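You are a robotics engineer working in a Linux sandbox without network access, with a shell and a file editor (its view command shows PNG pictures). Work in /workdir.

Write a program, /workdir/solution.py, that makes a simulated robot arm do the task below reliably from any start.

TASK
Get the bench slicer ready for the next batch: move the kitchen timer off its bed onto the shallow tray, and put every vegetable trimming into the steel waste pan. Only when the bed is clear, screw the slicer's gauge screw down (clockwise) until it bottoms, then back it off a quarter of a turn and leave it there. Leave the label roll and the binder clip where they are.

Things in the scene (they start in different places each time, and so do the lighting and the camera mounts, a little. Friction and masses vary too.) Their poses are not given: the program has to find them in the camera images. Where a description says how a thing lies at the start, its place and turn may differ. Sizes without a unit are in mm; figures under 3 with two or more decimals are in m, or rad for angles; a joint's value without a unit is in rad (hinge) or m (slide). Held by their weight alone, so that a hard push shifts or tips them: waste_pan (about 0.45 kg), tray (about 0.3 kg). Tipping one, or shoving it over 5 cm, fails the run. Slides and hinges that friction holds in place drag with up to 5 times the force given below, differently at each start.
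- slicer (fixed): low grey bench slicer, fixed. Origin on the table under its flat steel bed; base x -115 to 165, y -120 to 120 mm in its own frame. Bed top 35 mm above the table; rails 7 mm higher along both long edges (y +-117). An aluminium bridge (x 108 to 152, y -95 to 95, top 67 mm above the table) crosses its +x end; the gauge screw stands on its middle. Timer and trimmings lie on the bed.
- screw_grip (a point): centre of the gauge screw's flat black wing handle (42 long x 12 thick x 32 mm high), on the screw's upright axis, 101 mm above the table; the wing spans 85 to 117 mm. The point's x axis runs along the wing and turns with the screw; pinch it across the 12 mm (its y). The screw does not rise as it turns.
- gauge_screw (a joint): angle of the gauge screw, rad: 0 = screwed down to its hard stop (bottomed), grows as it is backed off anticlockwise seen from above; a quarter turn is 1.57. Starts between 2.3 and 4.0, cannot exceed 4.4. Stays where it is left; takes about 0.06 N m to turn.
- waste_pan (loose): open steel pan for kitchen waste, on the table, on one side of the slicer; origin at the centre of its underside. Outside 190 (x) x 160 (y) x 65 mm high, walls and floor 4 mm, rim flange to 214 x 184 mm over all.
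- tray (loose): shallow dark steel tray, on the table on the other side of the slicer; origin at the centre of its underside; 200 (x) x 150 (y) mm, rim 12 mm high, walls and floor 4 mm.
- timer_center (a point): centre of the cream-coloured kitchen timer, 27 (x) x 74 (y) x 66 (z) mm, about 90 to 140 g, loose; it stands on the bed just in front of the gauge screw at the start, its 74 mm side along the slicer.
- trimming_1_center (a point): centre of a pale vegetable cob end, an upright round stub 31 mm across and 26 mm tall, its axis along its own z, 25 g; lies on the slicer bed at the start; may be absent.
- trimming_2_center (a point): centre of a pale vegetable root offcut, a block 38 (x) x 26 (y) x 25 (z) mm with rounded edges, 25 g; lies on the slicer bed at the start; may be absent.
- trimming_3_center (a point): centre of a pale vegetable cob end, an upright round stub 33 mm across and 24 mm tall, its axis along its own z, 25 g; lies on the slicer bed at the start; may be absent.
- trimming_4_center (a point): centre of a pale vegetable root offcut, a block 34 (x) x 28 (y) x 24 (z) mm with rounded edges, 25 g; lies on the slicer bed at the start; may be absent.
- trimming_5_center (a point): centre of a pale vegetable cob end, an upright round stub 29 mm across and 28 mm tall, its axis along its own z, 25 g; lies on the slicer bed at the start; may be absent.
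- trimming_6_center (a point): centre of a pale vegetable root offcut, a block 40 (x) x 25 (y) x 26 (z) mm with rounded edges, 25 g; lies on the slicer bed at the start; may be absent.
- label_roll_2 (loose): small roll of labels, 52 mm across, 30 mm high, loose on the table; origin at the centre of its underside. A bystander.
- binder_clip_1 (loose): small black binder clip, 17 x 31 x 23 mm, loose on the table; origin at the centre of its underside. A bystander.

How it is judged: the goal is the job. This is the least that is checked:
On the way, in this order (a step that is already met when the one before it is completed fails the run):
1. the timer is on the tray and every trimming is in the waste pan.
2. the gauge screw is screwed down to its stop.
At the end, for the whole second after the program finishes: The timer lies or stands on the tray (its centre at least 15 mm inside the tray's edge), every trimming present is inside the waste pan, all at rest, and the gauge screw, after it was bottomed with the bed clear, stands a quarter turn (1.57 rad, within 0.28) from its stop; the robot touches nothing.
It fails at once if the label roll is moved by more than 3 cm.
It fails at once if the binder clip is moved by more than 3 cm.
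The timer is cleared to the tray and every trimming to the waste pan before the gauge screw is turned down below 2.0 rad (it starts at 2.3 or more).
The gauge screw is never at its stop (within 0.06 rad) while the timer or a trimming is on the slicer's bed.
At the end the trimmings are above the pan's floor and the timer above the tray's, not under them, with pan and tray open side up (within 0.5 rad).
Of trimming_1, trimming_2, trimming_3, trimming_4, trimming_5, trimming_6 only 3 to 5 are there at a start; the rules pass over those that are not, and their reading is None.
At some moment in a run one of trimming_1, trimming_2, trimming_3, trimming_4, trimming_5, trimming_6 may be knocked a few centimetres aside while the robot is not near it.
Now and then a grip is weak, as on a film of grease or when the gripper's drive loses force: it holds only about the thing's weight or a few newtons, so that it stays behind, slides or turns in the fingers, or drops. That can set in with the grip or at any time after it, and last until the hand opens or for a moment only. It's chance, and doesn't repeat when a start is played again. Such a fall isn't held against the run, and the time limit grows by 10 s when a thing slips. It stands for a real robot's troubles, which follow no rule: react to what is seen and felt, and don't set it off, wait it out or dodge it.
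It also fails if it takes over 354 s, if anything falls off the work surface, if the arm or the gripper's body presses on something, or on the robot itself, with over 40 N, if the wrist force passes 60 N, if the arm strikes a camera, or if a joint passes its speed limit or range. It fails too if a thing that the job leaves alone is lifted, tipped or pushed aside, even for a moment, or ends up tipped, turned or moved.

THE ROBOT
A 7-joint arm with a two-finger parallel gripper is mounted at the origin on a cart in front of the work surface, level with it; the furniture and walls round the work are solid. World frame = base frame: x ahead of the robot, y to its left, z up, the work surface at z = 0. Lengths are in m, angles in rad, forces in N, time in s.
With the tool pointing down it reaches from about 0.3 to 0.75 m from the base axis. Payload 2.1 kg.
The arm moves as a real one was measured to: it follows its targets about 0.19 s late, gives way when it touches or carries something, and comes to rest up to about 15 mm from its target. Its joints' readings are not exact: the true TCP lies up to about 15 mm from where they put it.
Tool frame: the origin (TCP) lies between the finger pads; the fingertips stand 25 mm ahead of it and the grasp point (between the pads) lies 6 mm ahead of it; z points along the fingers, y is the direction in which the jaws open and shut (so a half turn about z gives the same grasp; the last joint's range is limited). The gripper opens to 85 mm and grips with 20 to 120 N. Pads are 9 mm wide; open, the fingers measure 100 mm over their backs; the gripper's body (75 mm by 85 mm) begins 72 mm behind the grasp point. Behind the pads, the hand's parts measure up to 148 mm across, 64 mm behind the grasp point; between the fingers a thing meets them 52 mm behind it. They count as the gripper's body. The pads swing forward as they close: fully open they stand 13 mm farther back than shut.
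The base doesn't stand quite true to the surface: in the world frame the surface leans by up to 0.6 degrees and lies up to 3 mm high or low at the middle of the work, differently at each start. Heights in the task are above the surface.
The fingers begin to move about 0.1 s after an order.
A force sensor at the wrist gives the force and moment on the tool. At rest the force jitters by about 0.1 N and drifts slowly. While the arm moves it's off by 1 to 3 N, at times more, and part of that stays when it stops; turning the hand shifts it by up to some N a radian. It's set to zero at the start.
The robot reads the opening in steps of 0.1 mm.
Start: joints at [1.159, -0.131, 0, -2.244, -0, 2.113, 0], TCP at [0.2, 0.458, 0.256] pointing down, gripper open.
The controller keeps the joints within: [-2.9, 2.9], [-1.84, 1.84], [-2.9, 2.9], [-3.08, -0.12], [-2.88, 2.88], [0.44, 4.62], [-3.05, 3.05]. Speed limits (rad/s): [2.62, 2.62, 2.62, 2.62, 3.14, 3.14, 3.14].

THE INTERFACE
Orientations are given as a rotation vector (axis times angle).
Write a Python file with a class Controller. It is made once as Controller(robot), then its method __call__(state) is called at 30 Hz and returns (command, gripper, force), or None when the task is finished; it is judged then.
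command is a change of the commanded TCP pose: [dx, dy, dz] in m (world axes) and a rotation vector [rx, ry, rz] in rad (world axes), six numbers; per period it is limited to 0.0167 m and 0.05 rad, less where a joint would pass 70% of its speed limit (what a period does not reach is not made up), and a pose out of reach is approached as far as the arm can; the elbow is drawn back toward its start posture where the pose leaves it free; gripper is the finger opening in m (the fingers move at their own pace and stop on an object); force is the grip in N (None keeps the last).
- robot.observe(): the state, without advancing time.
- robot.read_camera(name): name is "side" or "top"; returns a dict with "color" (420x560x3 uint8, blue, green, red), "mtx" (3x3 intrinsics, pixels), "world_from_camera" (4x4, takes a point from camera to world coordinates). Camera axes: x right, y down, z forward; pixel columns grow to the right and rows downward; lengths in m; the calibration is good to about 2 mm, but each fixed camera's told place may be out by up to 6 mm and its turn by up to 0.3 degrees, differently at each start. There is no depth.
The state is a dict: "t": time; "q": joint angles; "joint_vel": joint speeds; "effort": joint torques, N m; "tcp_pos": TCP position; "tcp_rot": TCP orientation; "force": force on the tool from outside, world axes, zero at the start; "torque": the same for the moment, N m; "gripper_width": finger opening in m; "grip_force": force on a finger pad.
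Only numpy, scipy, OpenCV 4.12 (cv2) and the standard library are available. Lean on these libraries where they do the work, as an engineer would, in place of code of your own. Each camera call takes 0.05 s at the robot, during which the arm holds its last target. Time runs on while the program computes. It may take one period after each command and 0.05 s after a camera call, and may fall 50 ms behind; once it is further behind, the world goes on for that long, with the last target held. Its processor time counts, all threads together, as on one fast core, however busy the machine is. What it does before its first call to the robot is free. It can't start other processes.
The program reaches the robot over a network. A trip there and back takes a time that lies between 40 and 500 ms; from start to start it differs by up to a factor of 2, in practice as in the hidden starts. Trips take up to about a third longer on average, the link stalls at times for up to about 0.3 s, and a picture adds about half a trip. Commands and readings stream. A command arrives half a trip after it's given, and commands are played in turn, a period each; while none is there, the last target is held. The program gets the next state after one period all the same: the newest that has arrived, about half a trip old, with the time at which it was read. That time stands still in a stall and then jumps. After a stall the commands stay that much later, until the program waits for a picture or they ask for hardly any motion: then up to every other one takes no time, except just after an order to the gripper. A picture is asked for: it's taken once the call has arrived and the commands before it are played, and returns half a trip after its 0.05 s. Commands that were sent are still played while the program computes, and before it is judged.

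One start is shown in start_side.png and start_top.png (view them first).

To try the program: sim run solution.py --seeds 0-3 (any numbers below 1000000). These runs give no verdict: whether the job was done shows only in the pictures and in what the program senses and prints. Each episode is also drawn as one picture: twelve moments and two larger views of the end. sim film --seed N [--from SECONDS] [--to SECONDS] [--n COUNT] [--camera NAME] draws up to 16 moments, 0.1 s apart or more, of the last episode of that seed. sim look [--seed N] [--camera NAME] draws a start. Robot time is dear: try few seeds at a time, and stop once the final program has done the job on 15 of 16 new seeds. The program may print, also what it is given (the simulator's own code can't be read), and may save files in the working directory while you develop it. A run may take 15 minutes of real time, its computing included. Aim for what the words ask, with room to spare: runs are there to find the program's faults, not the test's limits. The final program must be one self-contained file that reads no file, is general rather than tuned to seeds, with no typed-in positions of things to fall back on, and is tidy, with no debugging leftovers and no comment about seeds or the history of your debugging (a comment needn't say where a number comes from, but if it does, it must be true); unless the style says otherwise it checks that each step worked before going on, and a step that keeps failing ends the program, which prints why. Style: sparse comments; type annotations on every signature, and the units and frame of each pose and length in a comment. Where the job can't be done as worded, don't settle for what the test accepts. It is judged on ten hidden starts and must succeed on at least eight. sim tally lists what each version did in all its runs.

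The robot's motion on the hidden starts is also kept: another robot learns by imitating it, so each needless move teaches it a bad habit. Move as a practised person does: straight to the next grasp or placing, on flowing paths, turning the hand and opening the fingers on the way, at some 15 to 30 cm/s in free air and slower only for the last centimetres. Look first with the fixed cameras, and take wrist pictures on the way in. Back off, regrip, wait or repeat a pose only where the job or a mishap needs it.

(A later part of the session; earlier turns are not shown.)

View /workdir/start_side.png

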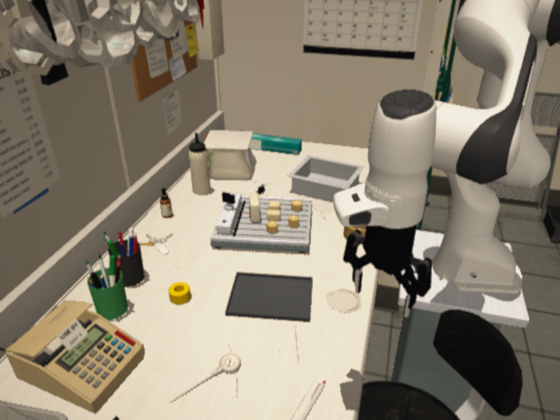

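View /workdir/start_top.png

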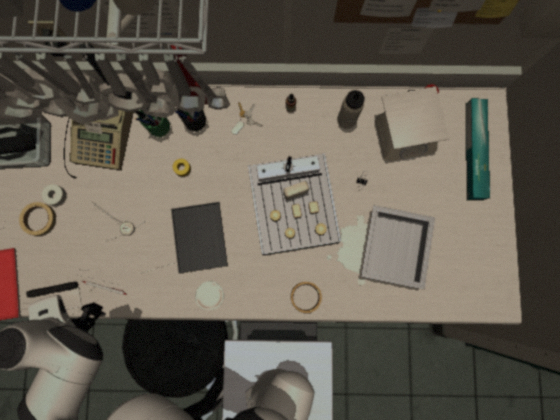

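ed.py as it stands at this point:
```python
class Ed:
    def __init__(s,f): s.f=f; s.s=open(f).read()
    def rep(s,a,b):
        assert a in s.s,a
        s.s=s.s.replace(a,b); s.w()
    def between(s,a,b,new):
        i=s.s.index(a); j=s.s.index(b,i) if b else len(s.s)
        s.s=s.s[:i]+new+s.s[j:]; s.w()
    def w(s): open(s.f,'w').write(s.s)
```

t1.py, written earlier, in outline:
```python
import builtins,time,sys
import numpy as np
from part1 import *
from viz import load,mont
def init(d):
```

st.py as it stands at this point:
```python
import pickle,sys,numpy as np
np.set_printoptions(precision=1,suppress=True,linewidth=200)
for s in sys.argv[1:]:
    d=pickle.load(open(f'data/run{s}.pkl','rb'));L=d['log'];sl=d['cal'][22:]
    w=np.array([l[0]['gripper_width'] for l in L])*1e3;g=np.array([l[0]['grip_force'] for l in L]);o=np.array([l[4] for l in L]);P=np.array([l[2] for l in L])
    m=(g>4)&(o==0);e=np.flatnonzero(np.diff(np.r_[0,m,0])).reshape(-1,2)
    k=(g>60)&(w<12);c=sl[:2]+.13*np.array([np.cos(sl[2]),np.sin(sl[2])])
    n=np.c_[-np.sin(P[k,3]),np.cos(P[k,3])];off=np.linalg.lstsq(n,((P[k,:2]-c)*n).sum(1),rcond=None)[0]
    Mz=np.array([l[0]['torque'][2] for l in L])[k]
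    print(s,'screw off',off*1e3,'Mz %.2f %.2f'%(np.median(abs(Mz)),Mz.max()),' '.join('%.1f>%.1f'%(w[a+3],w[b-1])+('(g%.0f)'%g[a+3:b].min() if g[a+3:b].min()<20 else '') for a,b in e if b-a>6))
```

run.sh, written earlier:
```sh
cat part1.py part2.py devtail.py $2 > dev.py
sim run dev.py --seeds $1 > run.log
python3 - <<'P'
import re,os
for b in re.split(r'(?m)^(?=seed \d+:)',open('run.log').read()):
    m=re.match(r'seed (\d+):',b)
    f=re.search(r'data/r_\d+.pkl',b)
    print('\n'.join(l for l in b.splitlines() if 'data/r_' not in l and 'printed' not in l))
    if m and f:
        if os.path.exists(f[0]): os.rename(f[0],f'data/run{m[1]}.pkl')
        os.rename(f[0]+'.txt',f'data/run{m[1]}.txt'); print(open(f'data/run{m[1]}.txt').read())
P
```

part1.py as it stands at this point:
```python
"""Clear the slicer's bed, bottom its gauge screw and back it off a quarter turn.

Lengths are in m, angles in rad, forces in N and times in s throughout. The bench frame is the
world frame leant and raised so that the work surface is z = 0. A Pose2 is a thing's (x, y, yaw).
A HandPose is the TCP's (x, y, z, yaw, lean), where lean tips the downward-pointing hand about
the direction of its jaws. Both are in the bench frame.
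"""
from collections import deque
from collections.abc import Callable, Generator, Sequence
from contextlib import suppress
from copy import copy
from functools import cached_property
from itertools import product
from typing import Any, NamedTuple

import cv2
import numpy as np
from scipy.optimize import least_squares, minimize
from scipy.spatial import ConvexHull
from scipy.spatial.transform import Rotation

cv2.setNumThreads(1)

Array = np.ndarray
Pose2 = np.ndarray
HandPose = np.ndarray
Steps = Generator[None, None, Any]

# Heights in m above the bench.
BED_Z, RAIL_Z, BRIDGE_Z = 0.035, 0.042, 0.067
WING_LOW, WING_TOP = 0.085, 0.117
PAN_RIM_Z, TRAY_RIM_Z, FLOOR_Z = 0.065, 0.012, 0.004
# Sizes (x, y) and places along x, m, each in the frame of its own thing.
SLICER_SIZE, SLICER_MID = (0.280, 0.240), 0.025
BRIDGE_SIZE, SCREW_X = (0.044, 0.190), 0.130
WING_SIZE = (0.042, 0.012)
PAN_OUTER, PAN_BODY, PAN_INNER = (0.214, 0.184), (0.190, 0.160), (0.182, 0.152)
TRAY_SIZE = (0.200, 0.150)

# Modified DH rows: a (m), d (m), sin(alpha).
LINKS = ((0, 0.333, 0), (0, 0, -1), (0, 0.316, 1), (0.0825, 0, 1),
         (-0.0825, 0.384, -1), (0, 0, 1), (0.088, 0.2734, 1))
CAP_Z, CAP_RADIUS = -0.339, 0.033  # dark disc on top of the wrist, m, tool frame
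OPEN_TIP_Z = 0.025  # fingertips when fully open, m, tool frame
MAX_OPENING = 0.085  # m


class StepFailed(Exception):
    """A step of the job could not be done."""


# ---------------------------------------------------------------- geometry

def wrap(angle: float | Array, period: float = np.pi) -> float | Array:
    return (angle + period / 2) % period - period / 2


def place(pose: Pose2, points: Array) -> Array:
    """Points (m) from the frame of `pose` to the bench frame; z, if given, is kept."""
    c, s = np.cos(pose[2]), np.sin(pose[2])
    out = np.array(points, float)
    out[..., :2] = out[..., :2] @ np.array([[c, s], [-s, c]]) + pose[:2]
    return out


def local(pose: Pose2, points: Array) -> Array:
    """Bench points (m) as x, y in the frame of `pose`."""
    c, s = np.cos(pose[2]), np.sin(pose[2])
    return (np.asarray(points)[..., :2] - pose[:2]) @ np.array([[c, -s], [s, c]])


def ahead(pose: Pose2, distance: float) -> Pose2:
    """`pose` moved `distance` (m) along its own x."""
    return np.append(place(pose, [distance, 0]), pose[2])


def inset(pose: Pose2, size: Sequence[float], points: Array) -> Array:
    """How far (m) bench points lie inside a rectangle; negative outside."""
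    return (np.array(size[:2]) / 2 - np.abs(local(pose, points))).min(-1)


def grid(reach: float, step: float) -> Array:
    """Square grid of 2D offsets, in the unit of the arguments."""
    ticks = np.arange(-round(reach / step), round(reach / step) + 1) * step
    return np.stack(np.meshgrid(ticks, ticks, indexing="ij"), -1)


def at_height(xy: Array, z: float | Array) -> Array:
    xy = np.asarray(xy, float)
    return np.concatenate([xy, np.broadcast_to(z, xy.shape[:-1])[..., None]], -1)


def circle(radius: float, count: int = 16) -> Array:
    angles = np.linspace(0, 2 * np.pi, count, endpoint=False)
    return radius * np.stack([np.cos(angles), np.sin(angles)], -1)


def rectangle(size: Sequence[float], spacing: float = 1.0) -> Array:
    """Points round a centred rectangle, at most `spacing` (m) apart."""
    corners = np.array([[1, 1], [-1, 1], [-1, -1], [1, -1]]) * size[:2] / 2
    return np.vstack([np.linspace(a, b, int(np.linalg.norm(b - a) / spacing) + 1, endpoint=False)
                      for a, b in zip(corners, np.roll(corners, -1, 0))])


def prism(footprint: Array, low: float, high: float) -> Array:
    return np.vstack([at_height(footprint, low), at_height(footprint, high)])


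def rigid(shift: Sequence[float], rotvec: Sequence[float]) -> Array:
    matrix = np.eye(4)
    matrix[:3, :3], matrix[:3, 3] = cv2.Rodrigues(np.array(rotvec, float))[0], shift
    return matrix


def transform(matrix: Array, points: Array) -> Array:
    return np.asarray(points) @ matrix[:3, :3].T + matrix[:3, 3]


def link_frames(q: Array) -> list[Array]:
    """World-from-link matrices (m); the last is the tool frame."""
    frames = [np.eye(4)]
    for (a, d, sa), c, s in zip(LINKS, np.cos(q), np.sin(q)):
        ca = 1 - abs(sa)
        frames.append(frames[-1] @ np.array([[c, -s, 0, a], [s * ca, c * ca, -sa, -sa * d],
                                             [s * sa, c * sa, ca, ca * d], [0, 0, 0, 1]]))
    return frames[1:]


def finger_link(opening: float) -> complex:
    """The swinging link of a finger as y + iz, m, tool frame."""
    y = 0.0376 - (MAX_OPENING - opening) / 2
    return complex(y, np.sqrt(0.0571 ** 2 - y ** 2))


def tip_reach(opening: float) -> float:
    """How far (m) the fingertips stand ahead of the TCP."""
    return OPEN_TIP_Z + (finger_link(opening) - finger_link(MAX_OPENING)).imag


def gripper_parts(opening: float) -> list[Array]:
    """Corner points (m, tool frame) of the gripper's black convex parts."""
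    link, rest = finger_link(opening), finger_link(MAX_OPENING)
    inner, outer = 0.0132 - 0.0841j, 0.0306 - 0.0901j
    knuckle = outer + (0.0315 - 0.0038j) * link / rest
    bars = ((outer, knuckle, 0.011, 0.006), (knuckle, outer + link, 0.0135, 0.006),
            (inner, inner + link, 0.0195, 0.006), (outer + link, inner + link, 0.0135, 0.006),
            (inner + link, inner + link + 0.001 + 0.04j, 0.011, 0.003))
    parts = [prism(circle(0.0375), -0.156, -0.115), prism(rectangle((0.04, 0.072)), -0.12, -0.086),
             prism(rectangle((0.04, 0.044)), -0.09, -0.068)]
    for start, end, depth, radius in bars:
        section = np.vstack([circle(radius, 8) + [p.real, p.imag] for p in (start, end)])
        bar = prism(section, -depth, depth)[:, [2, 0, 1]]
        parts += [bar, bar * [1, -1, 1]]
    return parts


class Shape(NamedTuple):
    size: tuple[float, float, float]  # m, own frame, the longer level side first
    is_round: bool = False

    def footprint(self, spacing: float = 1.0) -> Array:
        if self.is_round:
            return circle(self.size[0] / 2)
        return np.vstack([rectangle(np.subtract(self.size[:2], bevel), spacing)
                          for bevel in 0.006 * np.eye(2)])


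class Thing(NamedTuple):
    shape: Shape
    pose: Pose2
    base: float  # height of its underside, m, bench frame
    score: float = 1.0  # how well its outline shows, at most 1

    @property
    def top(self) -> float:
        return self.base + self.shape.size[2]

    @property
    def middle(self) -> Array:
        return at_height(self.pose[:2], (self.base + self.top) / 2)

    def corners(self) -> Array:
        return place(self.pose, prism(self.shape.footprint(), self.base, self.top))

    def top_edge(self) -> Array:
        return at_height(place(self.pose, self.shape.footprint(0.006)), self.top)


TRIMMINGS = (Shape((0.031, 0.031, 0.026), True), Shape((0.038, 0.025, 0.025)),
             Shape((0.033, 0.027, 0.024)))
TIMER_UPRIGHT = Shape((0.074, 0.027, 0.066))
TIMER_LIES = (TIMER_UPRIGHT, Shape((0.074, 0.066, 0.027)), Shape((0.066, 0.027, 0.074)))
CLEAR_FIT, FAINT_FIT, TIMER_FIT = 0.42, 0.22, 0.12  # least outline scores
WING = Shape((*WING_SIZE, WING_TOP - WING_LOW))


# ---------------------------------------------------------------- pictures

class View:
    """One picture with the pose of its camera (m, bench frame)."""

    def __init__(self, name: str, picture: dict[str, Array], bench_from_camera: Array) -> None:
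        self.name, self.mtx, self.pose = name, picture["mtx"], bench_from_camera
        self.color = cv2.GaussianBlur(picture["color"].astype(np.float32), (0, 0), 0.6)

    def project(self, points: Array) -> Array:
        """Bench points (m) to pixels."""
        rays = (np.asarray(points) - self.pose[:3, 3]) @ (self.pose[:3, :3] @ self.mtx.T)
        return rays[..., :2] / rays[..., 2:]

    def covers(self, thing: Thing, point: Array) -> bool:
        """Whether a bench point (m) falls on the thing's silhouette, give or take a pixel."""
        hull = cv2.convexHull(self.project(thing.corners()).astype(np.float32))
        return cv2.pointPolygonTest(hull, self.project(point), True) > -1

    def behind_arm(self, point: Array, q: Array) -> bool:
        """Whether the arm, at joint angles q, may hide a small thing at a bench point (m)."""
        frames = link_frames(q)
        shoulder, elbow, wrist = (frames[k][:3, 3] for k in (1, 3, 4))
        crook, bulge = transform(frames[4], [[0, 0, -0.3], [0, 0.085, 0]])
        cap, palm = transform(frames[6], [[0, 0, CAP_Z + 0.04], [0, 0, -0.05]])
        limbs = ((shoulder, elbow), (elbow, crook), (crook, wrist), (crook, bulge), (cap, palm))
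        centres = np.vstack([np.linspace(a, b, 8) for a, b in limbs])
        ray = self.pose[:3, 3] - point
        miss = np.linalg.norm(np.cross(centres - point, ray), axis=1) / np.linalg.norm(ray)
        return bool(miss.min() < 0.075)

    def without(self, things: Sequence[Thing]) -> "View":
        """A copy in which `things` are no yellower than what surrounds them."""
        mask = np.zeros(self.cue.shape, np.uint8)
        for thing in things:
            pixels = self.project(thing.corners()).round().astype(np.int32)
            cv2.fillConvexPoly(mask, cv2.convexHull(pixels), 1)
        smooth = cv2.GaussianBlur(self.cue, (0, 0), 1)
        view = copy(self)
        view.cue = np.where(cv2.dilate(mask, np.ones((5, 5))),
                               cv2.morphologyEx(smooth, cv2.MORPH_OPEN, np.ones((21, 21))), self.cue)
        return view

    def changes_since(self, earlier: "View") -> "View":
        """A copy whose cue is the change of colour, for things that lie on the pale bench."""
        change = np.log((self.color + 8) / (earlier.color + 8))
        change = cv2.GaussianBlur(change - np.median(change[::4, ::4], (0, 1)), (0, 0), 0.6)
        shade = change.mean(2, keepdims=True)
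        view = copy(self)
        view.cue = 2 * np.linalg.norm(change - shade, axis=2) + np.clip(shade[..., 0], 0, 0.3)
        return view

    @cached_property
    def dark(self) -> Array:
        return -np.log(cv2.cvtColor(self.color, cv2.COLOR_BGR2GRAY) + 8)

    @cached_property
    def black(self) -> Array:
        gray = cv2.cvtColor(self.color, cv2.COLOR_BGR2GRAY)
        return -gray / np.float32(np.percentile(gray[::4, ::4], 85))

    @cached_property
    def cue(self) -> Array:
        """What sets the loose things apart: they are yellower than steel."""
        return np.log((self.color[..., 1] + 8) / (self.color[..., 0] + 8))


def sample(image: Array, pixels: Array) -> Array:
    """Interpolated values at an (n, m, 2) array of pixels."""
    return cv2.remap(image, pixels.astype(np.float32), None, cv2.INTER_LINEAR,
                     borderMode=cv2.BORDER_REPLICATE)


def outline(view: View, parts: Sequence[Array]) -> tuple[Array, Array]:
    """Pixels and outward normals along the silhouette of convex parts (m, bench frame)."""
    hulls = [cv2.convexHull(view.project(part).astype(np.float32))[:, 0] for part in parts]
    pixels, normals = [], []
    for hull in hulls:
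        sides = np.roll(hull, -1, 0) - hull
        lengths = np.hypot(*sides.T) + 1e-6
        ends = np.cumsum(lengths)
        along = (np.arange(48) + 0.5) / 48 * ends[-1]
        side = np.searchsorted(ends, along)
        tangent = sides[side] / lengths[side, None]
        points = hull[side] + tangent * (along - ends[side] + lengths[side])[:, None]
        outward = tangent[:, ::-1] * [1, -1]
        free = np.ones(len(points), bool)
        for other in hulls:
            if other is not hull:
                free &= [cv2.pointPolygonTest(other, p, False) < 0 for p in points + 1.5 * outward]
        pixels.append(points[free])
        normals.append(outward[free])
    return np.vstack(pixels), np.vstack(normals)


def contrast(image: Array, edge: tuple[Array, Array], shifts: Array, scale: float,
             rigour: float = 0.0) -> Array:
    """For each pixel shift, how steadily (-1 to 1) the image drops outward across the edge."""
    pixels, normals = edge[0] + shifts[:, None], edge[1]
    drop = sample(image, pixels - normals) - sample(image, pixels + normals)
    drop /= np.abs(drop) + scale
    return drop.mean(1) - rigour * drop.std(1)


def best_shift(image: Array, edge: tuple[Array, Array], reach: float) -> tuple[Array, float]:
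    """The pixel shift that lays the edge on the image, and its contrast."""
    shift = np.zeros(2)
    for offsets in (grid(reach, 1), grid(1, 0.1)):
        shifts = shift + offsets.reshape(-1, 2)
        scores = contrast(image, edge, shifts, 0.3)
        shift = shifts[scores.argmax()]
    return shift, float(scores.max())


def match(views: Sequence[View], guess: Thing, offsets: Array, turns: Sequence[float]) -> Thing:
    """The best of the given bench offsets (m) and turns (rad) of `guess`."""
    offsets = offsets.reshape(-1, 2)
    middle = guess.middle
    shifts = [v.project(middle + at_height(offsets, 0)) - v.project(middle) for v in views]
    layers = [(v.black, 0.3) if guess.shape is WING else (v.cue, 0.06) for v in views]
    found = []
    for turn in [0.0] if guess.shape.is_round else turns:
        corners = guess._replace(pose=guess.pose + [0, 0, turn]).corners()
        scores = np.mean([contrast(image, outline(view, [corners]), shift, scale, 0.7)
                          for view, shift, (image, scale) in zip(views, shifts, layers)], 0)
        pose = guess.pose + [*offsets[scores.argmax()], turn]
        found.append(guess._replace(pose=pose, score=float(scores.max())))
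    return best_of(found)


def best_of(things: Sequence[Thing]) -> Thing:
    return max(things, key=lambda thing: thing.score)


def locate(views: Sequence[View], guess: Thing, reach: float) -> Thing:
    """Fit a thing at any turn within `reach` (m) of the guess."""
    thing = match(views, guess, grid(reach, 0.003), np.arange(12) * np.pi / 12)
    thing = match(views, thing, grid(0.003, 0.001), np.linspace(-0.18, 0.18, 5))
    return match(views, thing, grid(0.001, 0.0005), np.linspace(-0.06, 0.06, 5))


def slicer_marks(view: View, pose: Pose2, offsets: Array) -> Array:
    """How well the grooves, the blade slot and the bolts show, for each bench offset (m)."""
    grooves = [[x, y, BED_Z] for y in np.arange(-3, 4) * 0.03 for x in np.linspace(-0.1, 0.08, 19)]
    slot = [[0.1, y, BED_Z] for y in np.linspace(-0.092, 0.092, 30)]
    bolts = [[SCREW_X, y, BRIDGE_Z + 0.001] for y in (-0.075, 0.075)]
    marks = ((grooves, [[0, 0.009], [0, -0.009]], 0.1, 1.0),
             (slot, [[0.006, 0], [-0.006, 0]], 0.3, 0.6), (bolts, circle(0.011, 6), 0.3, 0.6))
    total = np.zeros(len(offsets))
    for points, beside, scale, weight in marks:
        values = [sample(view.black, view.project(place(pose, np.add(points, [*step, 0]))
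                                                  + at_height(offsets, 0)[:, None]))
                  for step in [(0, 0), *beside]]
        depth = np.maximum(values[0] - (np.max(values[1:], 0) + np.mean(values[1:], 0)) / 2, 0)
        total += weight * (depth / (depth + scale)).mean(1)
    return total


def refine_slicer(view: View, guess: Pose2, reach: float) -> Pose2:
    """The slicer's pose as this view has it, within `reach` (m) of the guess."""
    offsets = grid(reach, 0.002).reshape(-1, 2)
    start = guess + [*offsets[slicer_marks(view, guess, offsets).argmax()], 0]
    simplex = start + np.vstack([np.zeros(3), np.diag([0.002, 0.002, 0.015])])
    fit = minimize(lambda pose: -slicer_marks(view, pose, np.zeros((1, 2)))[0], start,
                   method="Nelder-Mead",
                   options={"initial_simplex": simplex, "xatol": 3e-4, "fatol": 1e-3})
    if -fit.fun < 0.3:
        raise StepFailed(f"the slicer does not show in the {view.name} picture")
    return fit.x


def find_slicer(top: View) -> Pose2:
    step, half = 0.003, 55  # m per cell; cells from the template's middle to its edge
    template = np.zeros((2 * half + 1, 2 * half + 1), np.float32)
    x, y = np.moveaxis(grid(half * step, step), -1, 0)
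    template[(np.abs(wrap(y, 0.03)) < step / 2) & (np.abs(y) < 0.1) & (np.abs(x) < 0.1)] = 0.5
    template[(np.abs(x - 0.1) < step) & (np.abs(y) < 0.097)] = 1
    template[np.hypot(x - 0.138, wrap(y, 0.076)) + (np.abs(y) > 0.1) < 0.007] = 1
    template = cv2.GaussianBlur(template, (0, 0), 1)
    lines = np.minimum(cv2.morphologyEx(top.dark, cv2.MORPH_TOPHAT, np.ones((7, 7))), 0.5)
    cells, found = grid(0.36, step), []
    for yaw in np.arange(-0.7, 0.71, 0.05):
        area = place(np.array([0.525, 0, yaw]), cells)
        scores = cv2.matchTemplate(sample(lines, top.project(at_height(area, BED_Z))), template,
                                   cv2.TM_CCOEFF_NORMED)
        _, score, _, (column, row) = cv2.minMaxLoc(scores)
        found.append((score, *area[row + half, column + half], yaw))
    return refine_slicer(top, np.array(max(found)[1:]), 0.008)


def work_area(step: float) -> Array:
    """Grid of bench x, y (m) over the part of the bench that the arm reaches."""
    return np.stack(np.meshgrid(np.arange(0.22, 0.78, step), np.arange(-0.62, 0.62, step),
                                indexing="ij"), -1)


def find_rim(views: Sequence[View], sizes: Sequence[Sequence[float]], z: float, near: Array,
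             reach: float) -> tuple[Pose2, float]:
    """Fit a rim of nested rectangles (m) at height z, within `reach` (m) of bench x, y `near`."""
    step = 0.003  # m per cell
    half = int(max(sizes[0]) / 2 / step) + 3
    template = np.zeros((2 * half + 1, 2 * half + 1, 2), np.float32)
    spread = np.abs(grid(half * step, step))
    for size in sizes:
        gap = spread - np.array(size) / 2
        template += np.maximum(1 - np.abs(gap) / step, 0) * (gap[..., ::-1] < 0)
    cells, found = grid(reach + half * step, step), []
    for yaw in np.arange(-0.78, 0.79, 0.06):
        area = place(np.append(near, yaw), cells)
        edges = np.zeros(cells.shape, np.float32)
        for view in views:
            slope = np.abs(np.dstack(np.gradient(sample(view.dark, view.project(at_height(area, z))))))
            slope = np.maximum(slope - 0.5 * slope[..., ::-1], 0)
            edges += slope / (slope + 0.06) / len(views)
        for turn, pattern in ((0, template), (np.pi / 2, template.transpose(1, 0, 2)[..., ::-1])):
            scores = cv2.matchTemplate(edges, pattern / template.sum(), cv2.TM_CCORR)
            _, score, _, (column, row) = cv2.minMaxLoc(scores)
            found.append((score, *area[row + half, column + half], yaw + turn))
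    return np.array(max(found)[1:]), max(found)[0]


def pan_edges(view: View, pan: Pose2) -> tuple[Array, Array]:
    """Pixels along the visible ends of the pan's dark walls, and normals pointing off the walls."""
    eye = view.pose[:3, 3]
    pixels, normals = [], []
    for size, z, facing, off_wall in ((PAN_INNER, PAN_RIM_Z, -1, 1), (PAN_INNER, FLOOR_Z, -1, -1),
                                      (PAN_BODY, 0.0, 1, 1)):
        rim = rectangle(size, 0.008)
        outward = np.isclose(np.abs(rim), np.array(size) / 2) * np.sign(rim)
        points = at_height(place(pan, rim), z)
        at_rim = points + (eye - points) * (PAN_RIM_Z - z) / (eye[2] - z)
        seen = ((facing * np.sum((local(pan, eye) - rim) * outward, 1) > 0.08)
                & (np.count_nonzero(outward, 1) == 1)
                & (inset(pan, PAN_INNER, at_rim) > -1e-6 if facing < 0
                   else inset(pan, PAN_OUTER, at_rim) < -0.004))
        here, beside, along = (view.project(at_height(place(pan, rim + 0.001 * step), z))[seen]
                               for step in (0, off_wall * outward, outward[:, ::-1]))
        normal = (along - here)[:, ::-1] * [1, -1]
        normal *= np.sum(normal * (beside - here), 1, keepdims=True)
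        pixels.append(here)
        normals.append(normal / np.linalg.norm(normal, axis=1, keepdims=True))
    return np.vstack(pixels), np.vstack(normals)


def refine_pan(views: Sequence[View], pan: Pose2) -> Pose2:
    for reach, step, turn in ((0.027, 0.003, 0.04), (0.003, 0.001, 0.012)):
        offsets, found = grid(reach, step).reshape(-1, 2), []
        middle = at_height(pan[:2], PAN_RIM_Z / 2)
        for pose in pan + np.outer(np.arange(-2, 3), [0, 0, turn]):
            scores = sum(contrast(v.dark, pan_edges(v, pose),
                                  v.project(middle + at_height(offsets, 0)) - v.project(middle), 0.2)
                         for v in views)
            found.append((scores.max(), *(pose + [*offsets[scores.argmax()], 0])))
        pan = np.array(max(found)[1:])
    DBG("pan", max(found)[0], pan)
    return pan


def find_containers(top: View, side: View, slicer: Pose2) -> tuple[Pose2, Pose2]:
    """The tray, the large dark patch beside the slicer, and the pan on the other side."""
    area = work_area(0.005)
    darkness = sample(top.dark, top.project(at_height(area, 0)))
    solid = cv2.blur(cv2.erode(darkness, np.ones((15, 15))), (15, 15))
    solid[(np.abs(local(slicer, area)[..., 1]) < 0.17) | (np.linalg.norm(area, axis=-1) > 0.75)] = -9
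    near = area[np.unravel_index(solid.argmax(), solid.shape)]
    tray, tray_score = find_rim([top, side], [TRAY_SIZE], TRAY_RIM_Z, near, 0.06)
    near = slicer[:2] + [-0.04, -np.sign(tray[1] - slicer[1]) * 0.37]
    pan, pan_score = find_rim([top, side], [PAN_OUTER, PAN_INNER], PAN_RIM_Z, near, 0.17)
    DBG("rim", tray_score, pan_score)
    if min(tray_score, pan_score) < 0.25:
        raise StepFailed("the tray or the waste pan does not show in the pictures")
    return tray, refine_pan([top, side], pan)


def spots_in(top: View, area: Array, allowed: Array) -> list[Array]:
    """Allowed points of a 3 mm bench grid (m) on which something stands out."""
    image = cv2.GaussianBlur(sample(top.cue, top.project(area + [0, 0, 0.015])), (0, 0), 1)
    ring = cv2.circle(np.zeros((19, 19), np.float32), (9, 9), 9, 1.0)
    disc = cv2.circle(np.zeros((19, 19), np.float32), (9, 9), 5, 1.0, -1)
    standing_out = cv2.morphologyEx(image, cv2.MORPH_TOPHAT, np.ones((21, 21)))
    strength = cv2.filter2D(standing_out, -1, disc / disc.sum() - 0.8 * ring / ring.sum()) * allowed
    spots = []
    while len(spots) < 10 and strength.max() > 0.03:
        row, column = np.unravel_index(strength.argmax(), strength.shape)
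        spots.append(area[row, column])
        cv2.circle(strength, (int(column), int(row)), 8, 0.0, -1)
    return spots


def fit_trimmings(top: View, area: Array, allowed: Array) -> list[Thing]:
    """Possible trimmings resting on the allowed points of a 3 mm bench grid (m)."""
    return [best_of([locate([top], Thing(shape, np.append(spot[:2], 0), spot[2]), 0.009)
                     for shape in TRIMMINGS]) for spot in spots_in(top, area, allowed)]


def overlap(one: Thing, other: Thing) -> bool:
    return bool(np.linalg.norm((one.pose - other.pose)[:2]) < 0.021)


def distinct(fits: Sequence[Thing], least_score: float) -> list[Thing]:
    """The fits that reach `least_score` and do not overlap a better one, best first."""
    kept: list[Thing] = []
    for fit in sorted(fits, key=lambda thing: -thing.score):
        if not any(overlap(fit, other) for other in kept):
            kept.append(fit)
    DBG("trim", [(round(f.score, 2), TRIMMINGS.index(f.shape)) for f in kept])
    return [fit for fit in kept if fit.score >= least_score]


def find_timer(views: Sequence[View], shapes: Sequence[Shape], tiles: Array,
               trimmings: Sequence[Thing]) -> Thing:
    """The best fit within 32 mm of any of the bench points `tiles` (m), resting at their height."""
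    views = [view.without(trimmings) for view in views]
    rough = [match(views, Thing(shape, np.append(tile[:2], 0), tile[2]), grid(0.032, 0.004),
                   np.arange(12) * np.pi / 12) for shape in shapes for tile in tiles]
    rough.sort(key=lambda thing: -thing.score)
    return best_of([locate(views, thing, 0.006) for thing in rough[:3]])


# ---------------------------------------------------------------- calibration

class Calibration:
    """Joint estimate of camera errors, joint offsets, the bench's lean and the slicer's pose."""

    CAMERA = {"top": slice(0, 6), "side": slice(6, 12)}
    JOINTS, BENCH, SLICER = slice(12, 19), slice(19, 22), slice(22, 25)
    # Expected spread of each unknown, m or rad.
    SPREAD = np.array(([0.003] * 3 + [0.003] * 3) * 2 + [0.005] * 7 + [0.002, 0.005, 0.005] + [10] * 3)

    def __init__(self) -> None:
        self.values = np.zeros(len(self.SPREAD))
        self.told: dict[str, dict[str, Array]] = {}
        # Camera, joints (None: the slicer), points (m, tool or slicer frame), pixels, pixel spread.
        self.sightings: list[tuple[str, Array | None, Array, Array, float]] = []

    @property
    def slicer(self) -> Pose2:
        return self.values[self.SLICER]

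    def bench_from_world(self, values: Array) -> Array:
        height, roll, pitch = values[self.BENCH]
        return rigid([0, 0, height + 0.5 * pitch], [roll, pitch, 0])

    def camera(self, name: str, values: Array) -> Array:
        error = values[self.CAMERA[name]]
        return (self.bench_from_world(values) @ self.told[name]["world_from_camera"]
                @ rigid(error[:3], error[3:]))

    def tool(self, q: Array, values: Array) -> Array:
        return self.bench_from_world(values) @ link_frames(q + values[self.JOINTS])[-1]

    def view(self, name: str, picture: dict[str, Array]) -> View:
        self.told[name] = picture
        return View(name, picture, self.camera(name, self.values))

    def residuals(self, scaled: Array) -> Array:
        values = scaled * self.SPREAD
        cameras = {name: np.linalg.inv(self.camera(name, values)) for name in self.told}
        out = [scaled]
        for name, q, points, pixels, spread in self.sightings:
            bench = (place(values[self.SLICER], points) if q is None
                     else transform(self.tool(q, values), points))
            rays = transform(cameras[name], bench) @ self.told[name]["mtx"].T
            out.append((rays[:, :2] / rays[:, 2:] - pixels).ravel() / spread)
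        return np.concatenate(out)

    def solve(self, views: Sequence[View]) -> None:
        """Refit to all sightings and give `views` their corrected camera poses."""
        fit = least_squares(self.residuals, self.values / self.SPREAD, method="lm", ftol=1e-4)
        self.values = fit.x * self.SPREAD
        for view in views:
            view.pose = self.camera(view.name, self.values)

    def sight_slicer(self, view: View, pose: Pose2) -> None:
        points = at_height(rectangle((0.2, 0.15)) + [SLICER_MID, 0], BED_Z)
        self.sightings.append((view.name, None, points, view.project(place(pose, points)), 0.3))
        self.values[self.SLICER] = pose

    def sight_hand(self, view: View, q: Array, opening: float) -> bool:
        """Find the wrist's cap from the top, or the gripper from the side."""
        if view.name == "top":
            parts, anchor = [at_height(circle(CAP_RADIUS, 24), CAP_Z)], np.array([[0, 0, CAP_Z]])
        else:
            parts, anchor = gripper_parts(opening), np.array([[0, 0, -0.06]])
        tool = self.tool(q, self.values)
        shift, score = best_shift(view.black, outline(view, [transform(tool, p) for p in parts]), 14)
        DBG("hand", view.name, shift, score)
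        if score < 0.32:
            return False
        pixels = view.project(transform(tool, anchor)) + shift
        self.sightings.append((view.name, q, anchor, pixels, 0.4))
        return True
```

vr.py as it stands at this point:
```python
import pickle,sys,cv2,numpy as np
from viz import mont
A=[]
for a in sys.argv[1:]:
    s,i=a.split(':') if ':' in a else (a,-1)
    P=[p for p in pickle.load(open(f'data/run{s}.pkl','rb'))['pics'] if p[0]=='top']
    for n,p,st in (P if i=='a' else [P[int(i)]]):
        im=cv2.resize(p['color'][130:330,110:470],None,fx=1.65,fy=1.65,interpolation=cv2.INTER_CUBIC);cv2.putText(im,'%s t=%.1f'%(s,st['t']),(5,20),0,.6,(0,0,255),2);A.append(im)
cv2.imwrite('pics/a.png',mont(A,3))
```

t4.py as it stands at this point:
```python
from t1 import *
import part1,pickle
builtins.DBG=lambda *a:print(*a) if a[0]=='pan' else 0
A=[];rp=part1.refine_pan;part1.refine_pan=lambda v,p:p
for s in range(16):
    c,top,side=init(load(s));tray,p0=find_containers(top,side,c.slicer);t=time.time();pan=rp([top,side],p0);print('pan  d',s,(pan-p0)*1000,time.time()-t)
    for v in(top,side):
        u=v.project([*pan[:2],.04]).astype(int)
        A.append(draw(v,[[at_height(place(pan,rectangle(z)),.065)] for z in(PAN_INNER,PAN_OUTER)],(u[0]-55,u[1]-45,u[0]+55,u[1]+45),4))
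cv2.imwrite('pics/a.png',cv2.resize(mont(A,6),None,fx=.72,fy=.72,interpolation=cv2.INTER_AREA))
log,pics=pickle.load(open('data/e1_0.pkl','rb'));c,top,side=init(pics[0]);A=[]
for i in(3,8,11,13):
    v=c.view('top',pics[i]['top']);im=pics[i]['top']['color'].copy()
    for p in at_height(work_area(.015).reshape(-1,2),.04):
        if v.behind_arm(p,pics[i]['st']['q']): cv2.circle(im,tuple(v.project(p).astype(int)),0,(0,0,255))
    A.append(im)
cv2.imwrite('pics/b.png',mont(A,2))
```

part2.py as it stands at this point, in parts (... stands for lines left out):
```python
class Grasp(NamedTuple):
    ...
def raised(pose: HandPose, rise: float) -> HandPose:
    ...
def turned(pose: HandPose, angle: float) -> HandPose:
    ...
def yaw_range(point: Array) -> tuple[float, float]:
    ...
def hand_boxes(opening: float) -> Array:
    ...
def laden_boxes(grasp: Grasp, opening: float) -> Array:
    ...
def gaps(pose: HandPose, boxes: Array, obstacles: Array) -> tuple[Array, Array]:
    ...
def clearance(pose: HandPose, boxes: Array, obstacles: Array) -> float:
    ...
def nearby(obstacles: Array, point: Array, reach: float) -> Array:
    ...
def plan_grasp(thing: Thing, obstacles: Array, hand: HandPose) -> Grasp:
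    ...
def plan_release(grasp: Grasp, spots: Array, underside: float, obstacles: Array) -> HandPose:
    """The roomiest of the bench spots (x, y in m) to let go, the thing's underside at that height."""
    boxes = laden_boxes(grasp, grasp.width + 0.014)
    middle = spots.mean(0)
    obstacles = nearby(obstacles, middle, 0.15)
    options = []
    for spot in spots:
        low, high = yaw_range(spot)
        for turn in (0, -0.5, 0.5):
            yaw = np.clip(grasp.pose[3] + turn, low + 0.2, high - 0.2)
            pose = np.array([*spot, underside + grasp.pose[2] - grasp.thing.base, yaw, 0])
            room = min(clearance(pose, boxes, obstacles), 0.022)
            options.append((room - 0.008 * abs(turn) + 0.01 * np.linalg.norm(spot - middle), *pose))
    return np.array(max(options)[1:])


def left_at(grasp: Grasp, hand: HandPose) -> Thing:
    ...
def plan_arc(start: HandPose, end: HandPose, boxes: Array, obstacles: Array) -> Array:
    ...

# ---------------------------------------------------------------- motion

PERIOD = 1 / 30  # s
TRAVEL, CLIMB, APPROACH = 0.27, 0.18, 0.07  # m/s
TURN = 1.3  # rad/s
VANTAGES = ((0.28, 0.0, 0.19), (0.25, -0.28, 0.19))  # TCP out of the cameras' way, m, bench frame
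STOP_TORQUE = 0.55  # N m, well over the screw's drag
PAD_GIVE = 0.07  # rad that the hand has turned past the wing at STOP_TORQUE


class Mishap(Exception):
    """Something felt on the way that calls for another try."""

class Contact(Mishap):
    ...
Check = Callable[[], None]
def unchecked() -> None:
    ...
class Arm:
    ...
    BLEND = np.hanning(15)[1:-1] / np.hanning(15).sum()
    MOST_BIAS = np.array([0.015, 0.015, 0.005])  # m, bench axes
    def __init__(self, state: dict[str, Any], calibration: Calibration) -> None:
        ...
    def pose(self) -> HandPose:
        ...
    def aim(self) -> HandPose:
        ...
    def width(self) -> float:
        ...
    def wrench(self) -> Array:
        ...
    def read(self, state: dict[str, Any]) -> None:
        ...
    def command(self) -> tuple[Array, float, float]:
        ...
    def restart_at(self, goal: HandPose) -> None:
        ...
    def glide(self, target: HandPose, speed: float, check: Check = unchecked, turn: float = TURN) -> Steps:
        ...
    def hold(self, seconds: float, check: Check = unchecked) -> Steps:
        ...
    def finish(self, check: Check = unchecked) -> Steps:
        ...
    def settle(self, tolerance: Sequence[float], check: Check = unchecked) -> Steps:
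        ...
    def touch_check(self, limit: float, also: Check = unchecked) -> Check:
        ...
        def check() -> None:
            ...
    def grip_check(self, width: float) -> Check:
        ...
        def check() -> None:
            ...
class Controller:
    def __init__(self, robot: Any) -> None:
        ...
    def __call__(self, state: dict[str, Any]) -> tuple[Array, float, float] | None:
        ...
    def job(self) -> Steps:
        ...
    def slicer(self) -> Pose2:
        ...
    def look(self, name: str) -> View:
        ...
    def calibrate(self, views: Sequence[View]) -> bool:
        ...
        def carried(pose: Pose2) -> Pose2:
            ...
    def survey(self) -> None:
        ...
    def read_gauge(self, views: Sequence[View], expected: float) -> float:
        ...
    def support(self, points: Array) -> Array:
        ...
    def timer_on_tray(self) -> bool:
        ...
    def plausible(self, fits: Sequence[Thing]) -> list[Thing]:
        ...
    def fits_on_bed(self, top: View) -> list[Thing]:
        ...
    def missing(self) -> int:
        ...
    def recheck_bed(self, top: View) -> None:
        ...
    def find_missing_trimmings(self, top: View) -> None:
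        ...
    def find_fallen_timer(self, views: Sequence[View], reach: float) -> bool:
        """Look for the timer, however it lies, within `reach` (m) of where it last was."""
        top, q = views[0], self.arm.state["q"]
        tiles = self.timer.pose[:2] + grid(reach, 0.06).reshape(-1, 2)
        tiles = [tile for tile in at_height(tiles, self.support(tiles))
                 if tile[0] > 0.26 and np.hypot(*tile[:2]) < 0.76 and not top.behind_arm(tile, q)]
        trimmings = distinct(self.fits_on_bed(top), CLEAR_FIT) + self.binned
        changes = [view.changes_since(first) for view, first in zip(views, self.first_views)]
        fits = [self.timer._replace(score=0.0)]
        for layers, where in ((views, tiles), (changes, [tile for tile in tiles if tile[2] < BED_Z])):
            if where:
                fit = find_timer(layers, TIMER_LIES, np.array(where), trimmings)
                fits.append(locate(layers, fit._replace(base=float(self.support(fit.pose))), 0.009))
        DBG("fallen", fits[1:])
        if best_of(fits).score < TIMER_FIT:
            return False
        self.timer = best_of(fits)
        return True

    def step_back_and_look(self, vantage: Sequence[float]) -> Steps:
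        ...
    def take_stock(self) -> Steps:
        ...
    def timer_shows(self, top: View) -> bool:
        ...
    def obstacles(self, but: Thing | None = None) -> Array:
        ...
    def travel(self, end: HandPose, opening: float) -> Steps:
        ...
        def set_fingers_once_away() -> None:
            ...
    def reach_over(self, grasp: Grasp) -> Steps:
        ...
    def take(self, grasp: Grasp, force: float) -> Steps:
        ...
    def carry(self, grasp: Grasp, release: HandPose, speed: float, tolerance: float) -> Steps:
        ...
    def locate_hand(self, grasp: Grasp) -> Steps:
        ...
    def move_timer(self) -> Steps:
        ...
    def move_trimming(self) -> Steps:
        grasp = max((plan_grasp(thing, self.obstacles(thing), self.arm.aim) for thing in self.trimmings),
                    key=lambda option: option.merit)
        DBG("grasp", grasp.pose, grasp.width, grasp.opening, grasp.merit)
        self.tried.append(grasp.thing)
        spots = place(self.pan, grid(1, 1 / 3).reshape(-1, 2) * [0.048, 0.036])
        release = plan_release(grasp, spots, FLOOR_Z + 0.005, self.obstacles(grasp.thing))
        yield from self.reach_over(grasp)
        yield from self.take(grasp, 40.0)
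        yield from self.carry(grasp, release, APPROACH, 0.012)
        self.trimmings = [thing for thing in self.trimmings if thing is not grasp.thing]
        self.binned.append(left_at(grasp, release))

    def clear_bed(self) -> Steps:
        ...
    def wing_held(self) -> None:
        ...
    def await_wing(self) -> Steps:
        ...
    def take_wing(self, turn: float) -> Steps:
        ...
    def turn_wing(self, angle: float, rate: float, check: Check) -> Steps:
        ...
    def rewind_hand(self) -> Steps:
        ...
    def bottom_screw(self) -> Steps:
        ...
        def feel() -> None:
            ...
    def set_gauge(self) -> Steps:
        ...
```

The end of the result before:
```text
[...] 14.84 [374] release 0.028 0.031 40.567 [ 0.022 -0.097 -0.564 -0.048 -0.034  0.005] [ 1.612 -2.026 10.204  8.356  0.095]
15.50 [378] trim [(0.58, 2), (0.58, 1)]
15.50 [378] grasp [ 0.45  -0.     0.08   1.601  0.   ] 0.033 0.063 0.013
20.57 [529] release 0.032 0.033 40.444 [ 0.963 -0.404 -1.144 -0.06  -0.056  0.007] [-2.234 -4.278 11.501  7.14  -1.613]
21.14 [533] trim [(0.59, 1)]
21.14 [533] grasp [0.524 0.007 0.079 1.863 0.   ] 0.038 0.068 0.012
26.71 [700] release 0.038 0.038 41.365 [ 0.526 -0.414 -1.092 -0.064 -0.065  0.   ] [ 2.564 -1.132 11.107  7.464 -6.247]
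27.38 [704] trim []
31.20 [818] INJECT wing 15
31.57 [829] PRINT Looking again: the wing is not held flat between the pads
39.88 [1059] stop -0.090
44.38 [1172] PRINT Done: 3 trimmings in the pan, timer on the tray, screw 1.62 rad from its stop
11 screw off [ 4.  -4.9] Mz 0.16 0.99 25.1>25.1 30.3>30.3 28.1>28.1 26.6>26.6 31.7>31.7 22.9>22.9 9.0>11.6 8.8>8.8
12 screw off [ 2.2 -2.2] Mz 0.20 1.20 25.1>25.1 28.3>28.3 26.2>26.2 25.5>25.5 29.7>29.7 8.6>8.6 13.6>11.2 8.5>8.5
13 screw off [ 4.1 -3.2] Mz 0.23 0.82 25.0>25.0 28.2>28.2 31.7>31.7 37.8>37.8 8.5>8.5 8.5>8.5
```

```bash
cd /workdir; python3 - <<'E'
from ed import Ed
e=Ed('part1.py')
e.between("CAP_Z, CAP_RADIUS","OPEN_TIP_Z","# The dark disc on top of the wrist, m, in the tool frame with the last joint at zero.\nCAP_CENTRE, CAP_RADIUS = (0.0, 0.0, -0.339), 0.033\n")
e.rep("            parts, anchor = [at_height(circle(CAP_RADIUS, 24), CAP_Z)], np.array([[0, 0, CAP_Z]])","            anchor = place(np.array([0, 0, -q[6]]), [CAP_CENTRE])\n            parts = [anchor + at_height(circle(CAP_RADIUS, 24), 0)]")
E
cat > t5.py <<'E'
from t1 import *
import part1,pickle,t1,copy as cp
t1.print=lambda *a:0
builtins.DBG=lambda *a:0
R=[]
for s in range(14):
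    d=pickle.load(open(f'data/run{s}.pkl','rb'));p=d['pics'];c,_,_=init({'top':p[0][1],'side':p[1][1]})
    Q=[l[0]['q'] for l in d['log'] if l[0]['grip_force']>60 and l[0]['gripper_width']<.0095][::5];R.append((c,p[2:4],Q))
log,pics=pickle.load(open('data/e1_0.pkl','rb'));del pics[11];c0,_,_=init(pics[0])
for dx,dy in((0,0),(0,.002),(0,.004),(.002,.004),(.004,.004),(.004,.005),(.006,.004)):
    part1.CAP_CENTRE=(dx,dy,-.339);O=[];cost=[]
    for c,p,Q in R:
        c=cp.deepcopy(c)
        for n,pic,st in p: c.sight_hand(c.view(n,pic),p[1][2]['q'],st['gripper_width'])
        c.solve([]);T=np.array([c.tool(q,c.values) for q in Q]);n=T[:,:2,1];P=(T[:,:3,3]+.025*T[:,:3,2])[:,:2]
        O.append(np.linalg.lstsq(n,((P-ahead(c.slicer,.13)[:2])*n).sum(1),rcond=None)[0]*1e3);cost.append((c.residuals(c.values/c.SPREAD)**2).sum())
    c=cp.deepcopy(c0)
    for d in pics:
        for n in('top','side'): c.sight_hand(c.view(n,d[n]),d['st']['q'],d['st']['gripper_width'])
    c.solve([]);print(dx,dy,'screw',np.mean(O,0),np.std(O,0),'cost %.1f'%np.mean(cost),'| e1 cost %.1f'%(c.residuals(c.values/c.SPREAD)**2).sum(),'tip z at touch %.1f'%(1e3*(c.tool(pics[-1]['st']['q'],c.values)[2,3]-tip_reach(.05))))
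print(np.array([(p[1][2]['tcp_pos']-p[0][2]['tcp_pos'])*1e3 for _,p,_ in R]).T)
E
python3 t5.py
```

```text
0 0 screw [ 3.319 -4.669] [0.878 1.168] cost 14.6 | e1 cost 52.3 tip z at touch -4.4
0 0.002 screw [ 3.073 -2.785] [0.878 1.177] cost 17.8 | e1 cost 55.2 tip z at touch -3.8
0 0.004 screw [ 2.841 -0.965] [0.88  1.162] cost 21.8 | e1 cost 62.9 tip z at touch -3.2
0.002 0.004 screw [ 2.382 -0.408] [0.906 1.158] cost 17.4 | e1 cost 59.2 tip z at touch -3.0
0.004 0.004 screw [1.939 0.12 ] [0.898 1.189] cost 15.0 | e1 cost 62.4 tip z at touch -2.7
0.004 0.005 screw [1.808 1.067] [0.902 1.165] cost 16.8 | e1 cost 68.0 tip z at touch -2.4
0.006 0.004 screw [1.472 0.697] [0.924 1.2  ] cost 14.7 | e1 cost 70.0 tip z at touch -2.5
[[ 0.439  0.36   0.164  0.268  0.07   0.29   0.235  0.403  0.275  0.335  0.26   0.164  0.278  0.321]
 [-0.267 -0.844 -0.946 -0.776 -0.406 -0.724 -0.928 -0.739 -0.937 -0.668 -0.634  0.331 -0.821 -0.895]
 [ 0.049 -0.01   0.006 -0.005 -0.173 -0.029  0.002  0.005 -0.022 -0.012 -0.025 -0.09  -0.008 -0.008]]
```

```bash
cd /workdir; python3 - <<'E'
from ed import Ed
e=Ed('part1.py')
e.rep("(0.0, 0.0, -0.339)","(0.004, 0.004, -0.339)")
e.rep("CAP_Z + 0.04","CAP_CENTRE[2] + 0.04")
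e.rep("([0.003] * 3 + [0.003] * 3) * 2 +","[0.0035] * 12 +")
e.rep("np.array([0.525, 0, yaw])","np.array([np.mean(REACH), 0, yaw])")
e.rep("MAX_OPENING = 0.085  # m\n","MAX_OPENING = 0.085  # m\nREACH = (0.3, 0.75)  # m from the base axis\n")
e.rep("axis=-1) > 0.75)","axis=-1) > REACH[1])")
e=Ed('part2.py')
e.rep("< 0.76 and","< REACH[1] and")
e.rep("STOP_TORQUE = 0.55","STOP_TORQUE = 0.6")
e.rep("[0.048, 0.036]","[0.051, 0.042]")
e.rep("obstacles), 0.022)","obstacles), 0.018)")
E
grep -h "hand " data/run*.txt | awk '/hand (side|top)/{print $4,$NF}' | sort | tr '\n' ' '; bash run.sh 20-23 > o.txt; grep -E "^seed.*ran|peaks|PRINT|EXC|release|stop|survey" o.txt | cut -c1-150; grep settle o.txt | awk '{printf $4" "}'; echo; python3 st.py 20 21 22 23; python3 vr.py 20 21 22 23; sim tally | tail -3
```

View /workdir/pics/a.png

```text
side 0.326 side 0.362 side 0.365 side 0.392 side 0.403 side 0.416 side 0.434 side 0.443 side 0.443 side 0.447 side 0.448 side 0.457 side 0.462 side 0.468 side 0.480 top 0.301 top 0.510 top 0.527 top 0.535 top 0.536 top 0.537 top 0.538 top 0.538 top 0.538 top 0.544 top 0.547 top 0.549 top 0.555 top 0.558 top 0.561 seed 20: ran (44.84 s, 1.13 s of it while the program computed)
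  peaks (forces smoothed over 0.04 s; joint_speed as a share of its limit): {'wrist_N': 9.57, 'joint_speed': 0.41}
0.43 [0] survey 4 0.513 2.678 11
9.19 [218] release 0.025 0.027 52.721 [-0.682 -0.274  3.069 -0.257  0.23  -0.014] [-2.624  3.943  6.138 -1.748 -2.043]
14.78 [374] release 0.027 0.031 39.557 [ 0.648 -0.271 -0.759 -0.055 -0.056  0.003] [-1.302 -3.581  9.068  7.646  0.095]
20.05 [521] release 0.030 0.031 39.146 [ 0.627 -0.114 -1.031 -0.045 -0.043  0.002] [-3.37  -3.713  6.895  7.552  1.916]
25.08 [662] release 0.032 0.033 40.766 [-0.194 -0.225 -0.775 -0.028 -0.037 -0.001] [-1.281  0.47   9.095  9.1    1.22 ]
30.93 [821] release 0.038 0.038 40.581 [ 0.114 -0.239 -0.788 -0.044 -0.038 -0.003] [ 1.611  0.012 11.272  9.43  -4.26 ]
38.85 [1046] stop -0.084
43.42 [1161] PRINT Done: 4 trimmings in the pan, timer on the tray, screw 1.65 rad from its stop
seed 21: ran (51.83 s, 0.97 s of it while the program computed)
  peaks (forces smoothed over 0.04 s; joint_speed as a share of its limit): {'wrist_N': 9.32, 'joint_speed': 0.44}
0.42 [0] survey 4 0.452 3.665 11
9.63 [239] release 0.025 0.027 51.548 [-0.585  0.342  2.665 -0.106  0.252 -0.019] [-2.068  4.862  5.766  8.686 -9.225]
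15.65 [408] release 0.028 0.031 39.507 [ 0.546 -0.093 -1.073 -0.001 -0.042  0.007] [-2.378 -5.597  6.934 14.45  16.67 ]
21.73 [580] release 0.026 0.027 41.281 [-0.413  0.118 -0.752 -0.036 -0.055 -0.003] [ 0.276 -4.328  9.766 15.609  5.733]
27.88 [756] release 0.023 0.025 40.975 [-0.06  -0.066 -0.808 -0.084 -0.08  -0.   ] [  0.225  -4.863   7.631  15.494 -11.381]
33.93 [930] release 0.036 0.038 41.753 [ 0.065 -0.227 -0.809 -0.039 -0.05  -0.005] [ 0.124 -4.211  7.042 14.944  7.288]
46.33 [1294] stop -0.085
50.40 [1401] PRINT Done: 4 trimmings in the pan, timer on the tray, screw 1.59 rad from its stop
seed 22: ran (63.49 s, 2.77 s of it while the program computed)
  peaks (forces smoothed over 0.04 s; joint_speed as a share of its limit): {'wrist_N': 7.75, 'joint_speed': 0.49}
0.50 [0] survey 5 0.414 2.618 12
8.12 [180] PRINT Looking again: the fingers are empty
17.57 [392] release 0.027 0.027 10.741 [-0.434 -0.068  0.057 -0.075  0.046  0.013] [ -1.122   3.968   4.237   6.572 -12.102]
24.01 [571] release 0.028 0.031 40.081 [-0.122 -0.711 -0.    -0.08  -0.055  0.01 ] [ -4.569  -6.36    9.922   6.169 -10.301]
30.65 [754] release 0.027 0.031 40.307 [ 0.    -0.368 -0.594 -0.07  -0.054  0.009] [-4.724 -2.645 11.93   6.747 -6.156]
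36.67 [921] release 0.023 0.025 40.737 [-0.005 -0.637 -1.007 -0.063 -0.047  0.024] [-5.139 -2.283  7.799  6.76  -6.908]
43.06 [1102] release 0.032 0.033 40.535 [ 0.151  0.198 -0.723 -0.075 -0.048  0.005] [-4.634 -2.57  11.819  8.759 -7.637]
50.02 [1297] release 0.036 0.033 41.788 [-0.373 -0.044 -0.227 -0.048 -0.065  0.003] [-1.935 -3.313 11.96   7.13   0.688]
57.72 [1511] stop -0.079
62.04 [1621] PRINT Done: 5 trimmings in the pan, timer on the tray, screw 1.61 rad from its stop
seed 23: ran (58.88 s, 1.3 s of it while the program computed)
  peaks (forces smoothed over 0.04 s; joint_speed as a share of its limit): {'wrist_N': 8.21, 'joint_speed': 0.42}
0.47 [0] survey 5 0.539 3.665 11
9.04 [217] release 0.025 0.027 51.518 [ 0.371 -0.062 -1.509 -0.049 -0.069 -0.008] [-7.454 -1.874  4.426  8.801  2.81 ]
15.22 [384] release 0.032 0.033 40.740 [-0.301  0.314 -0.808 -0.052 -0.059  0.003] [-5.896  5.706 10.492  1.977  4.609]
21.87 [566] release 0.033 0.031 3.440 [ 0.041  0.401 -1.265 -0.074 -0.074 -0.015] [ -6.078   4.749   5.912   2.268 -10.914]
27.73 [730] release 0.028 0.031 40.334 [-0.187  0.743 -0.581 -0.095 -0.078 -0.019] [ -5.281   4.109   6.516   5.701 -17.676]
33.77 [900] release 0.036 0.038 41.109 [-0.12   0.822 -1.367 -0.077 -0.067 -0.001] [-5.885  2.647  5.233  0.109 -2.945]
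40.60 [1094] release 0.039 0.038 15.714 [-0.319  0.06  -0.204 -0.073 -0.031  0.   ] [-5.303  3.077  8.916 -2.892  5.61 ]
52.93 [1448] stop -0.062
57.42 [1561] PRINT Done: 5 trimmings in the pan, timer on the tray, screw 1.62 rad from its stop
3 16 15 0 5 0 4 6 3 4 7 13 3 16 4 0 3 0 4 0 3 0 2 5 13 3 0 8 3 24 1 5 0 5 3 11 6 3 8 4 4 6 4 4 0 4 0 5 0 4 8 2 11 
20 screw off [2.  1.4] Mz 0.22 0.92 25.3>25.3 26.7>26.7 29.7>29.7 31.9>31.9 38.0>38.0 9.4>9.3
21 screw off [ 2.4 -0.4] Mz 0.11 0.81 25.1>25.1 28.1>28.1 25.7>25.7 22.7>22.7 35.8>35.8 8.5>8.5 8.5>8.5
22 screw off [ 3.7 -0.7] Mz 0.15 0.84 25.0>26.7(g4) 25.1>26.6(g11) 28.5>28.5 26.6>26.6 22.6>22.6 31.5>31.5 35.6>35.6 8.6>8.6
23 screw off [ 0.7 -0.4] Mz 0.17 0.93 25.3>25.3 31.7>31.7 30.3>32.2(g10) 28.5>28.5 35.8>35.8 38.0>39.2(g16) 8.9>8.9 8.8>8.8
version 7, dev.py: 3 runs, on seeds 11-13; peak wrist force 22 N, highest fall 4 mm, largest shift of a thing to be left alone 0 mm
version 8, dev.py: 4 runs, on seeds 20-23; peak wrist force 10 N, highest fall 2 mm, largest shift of a thing to be left alone 0 mm
The program as it stands hasn't run.
```

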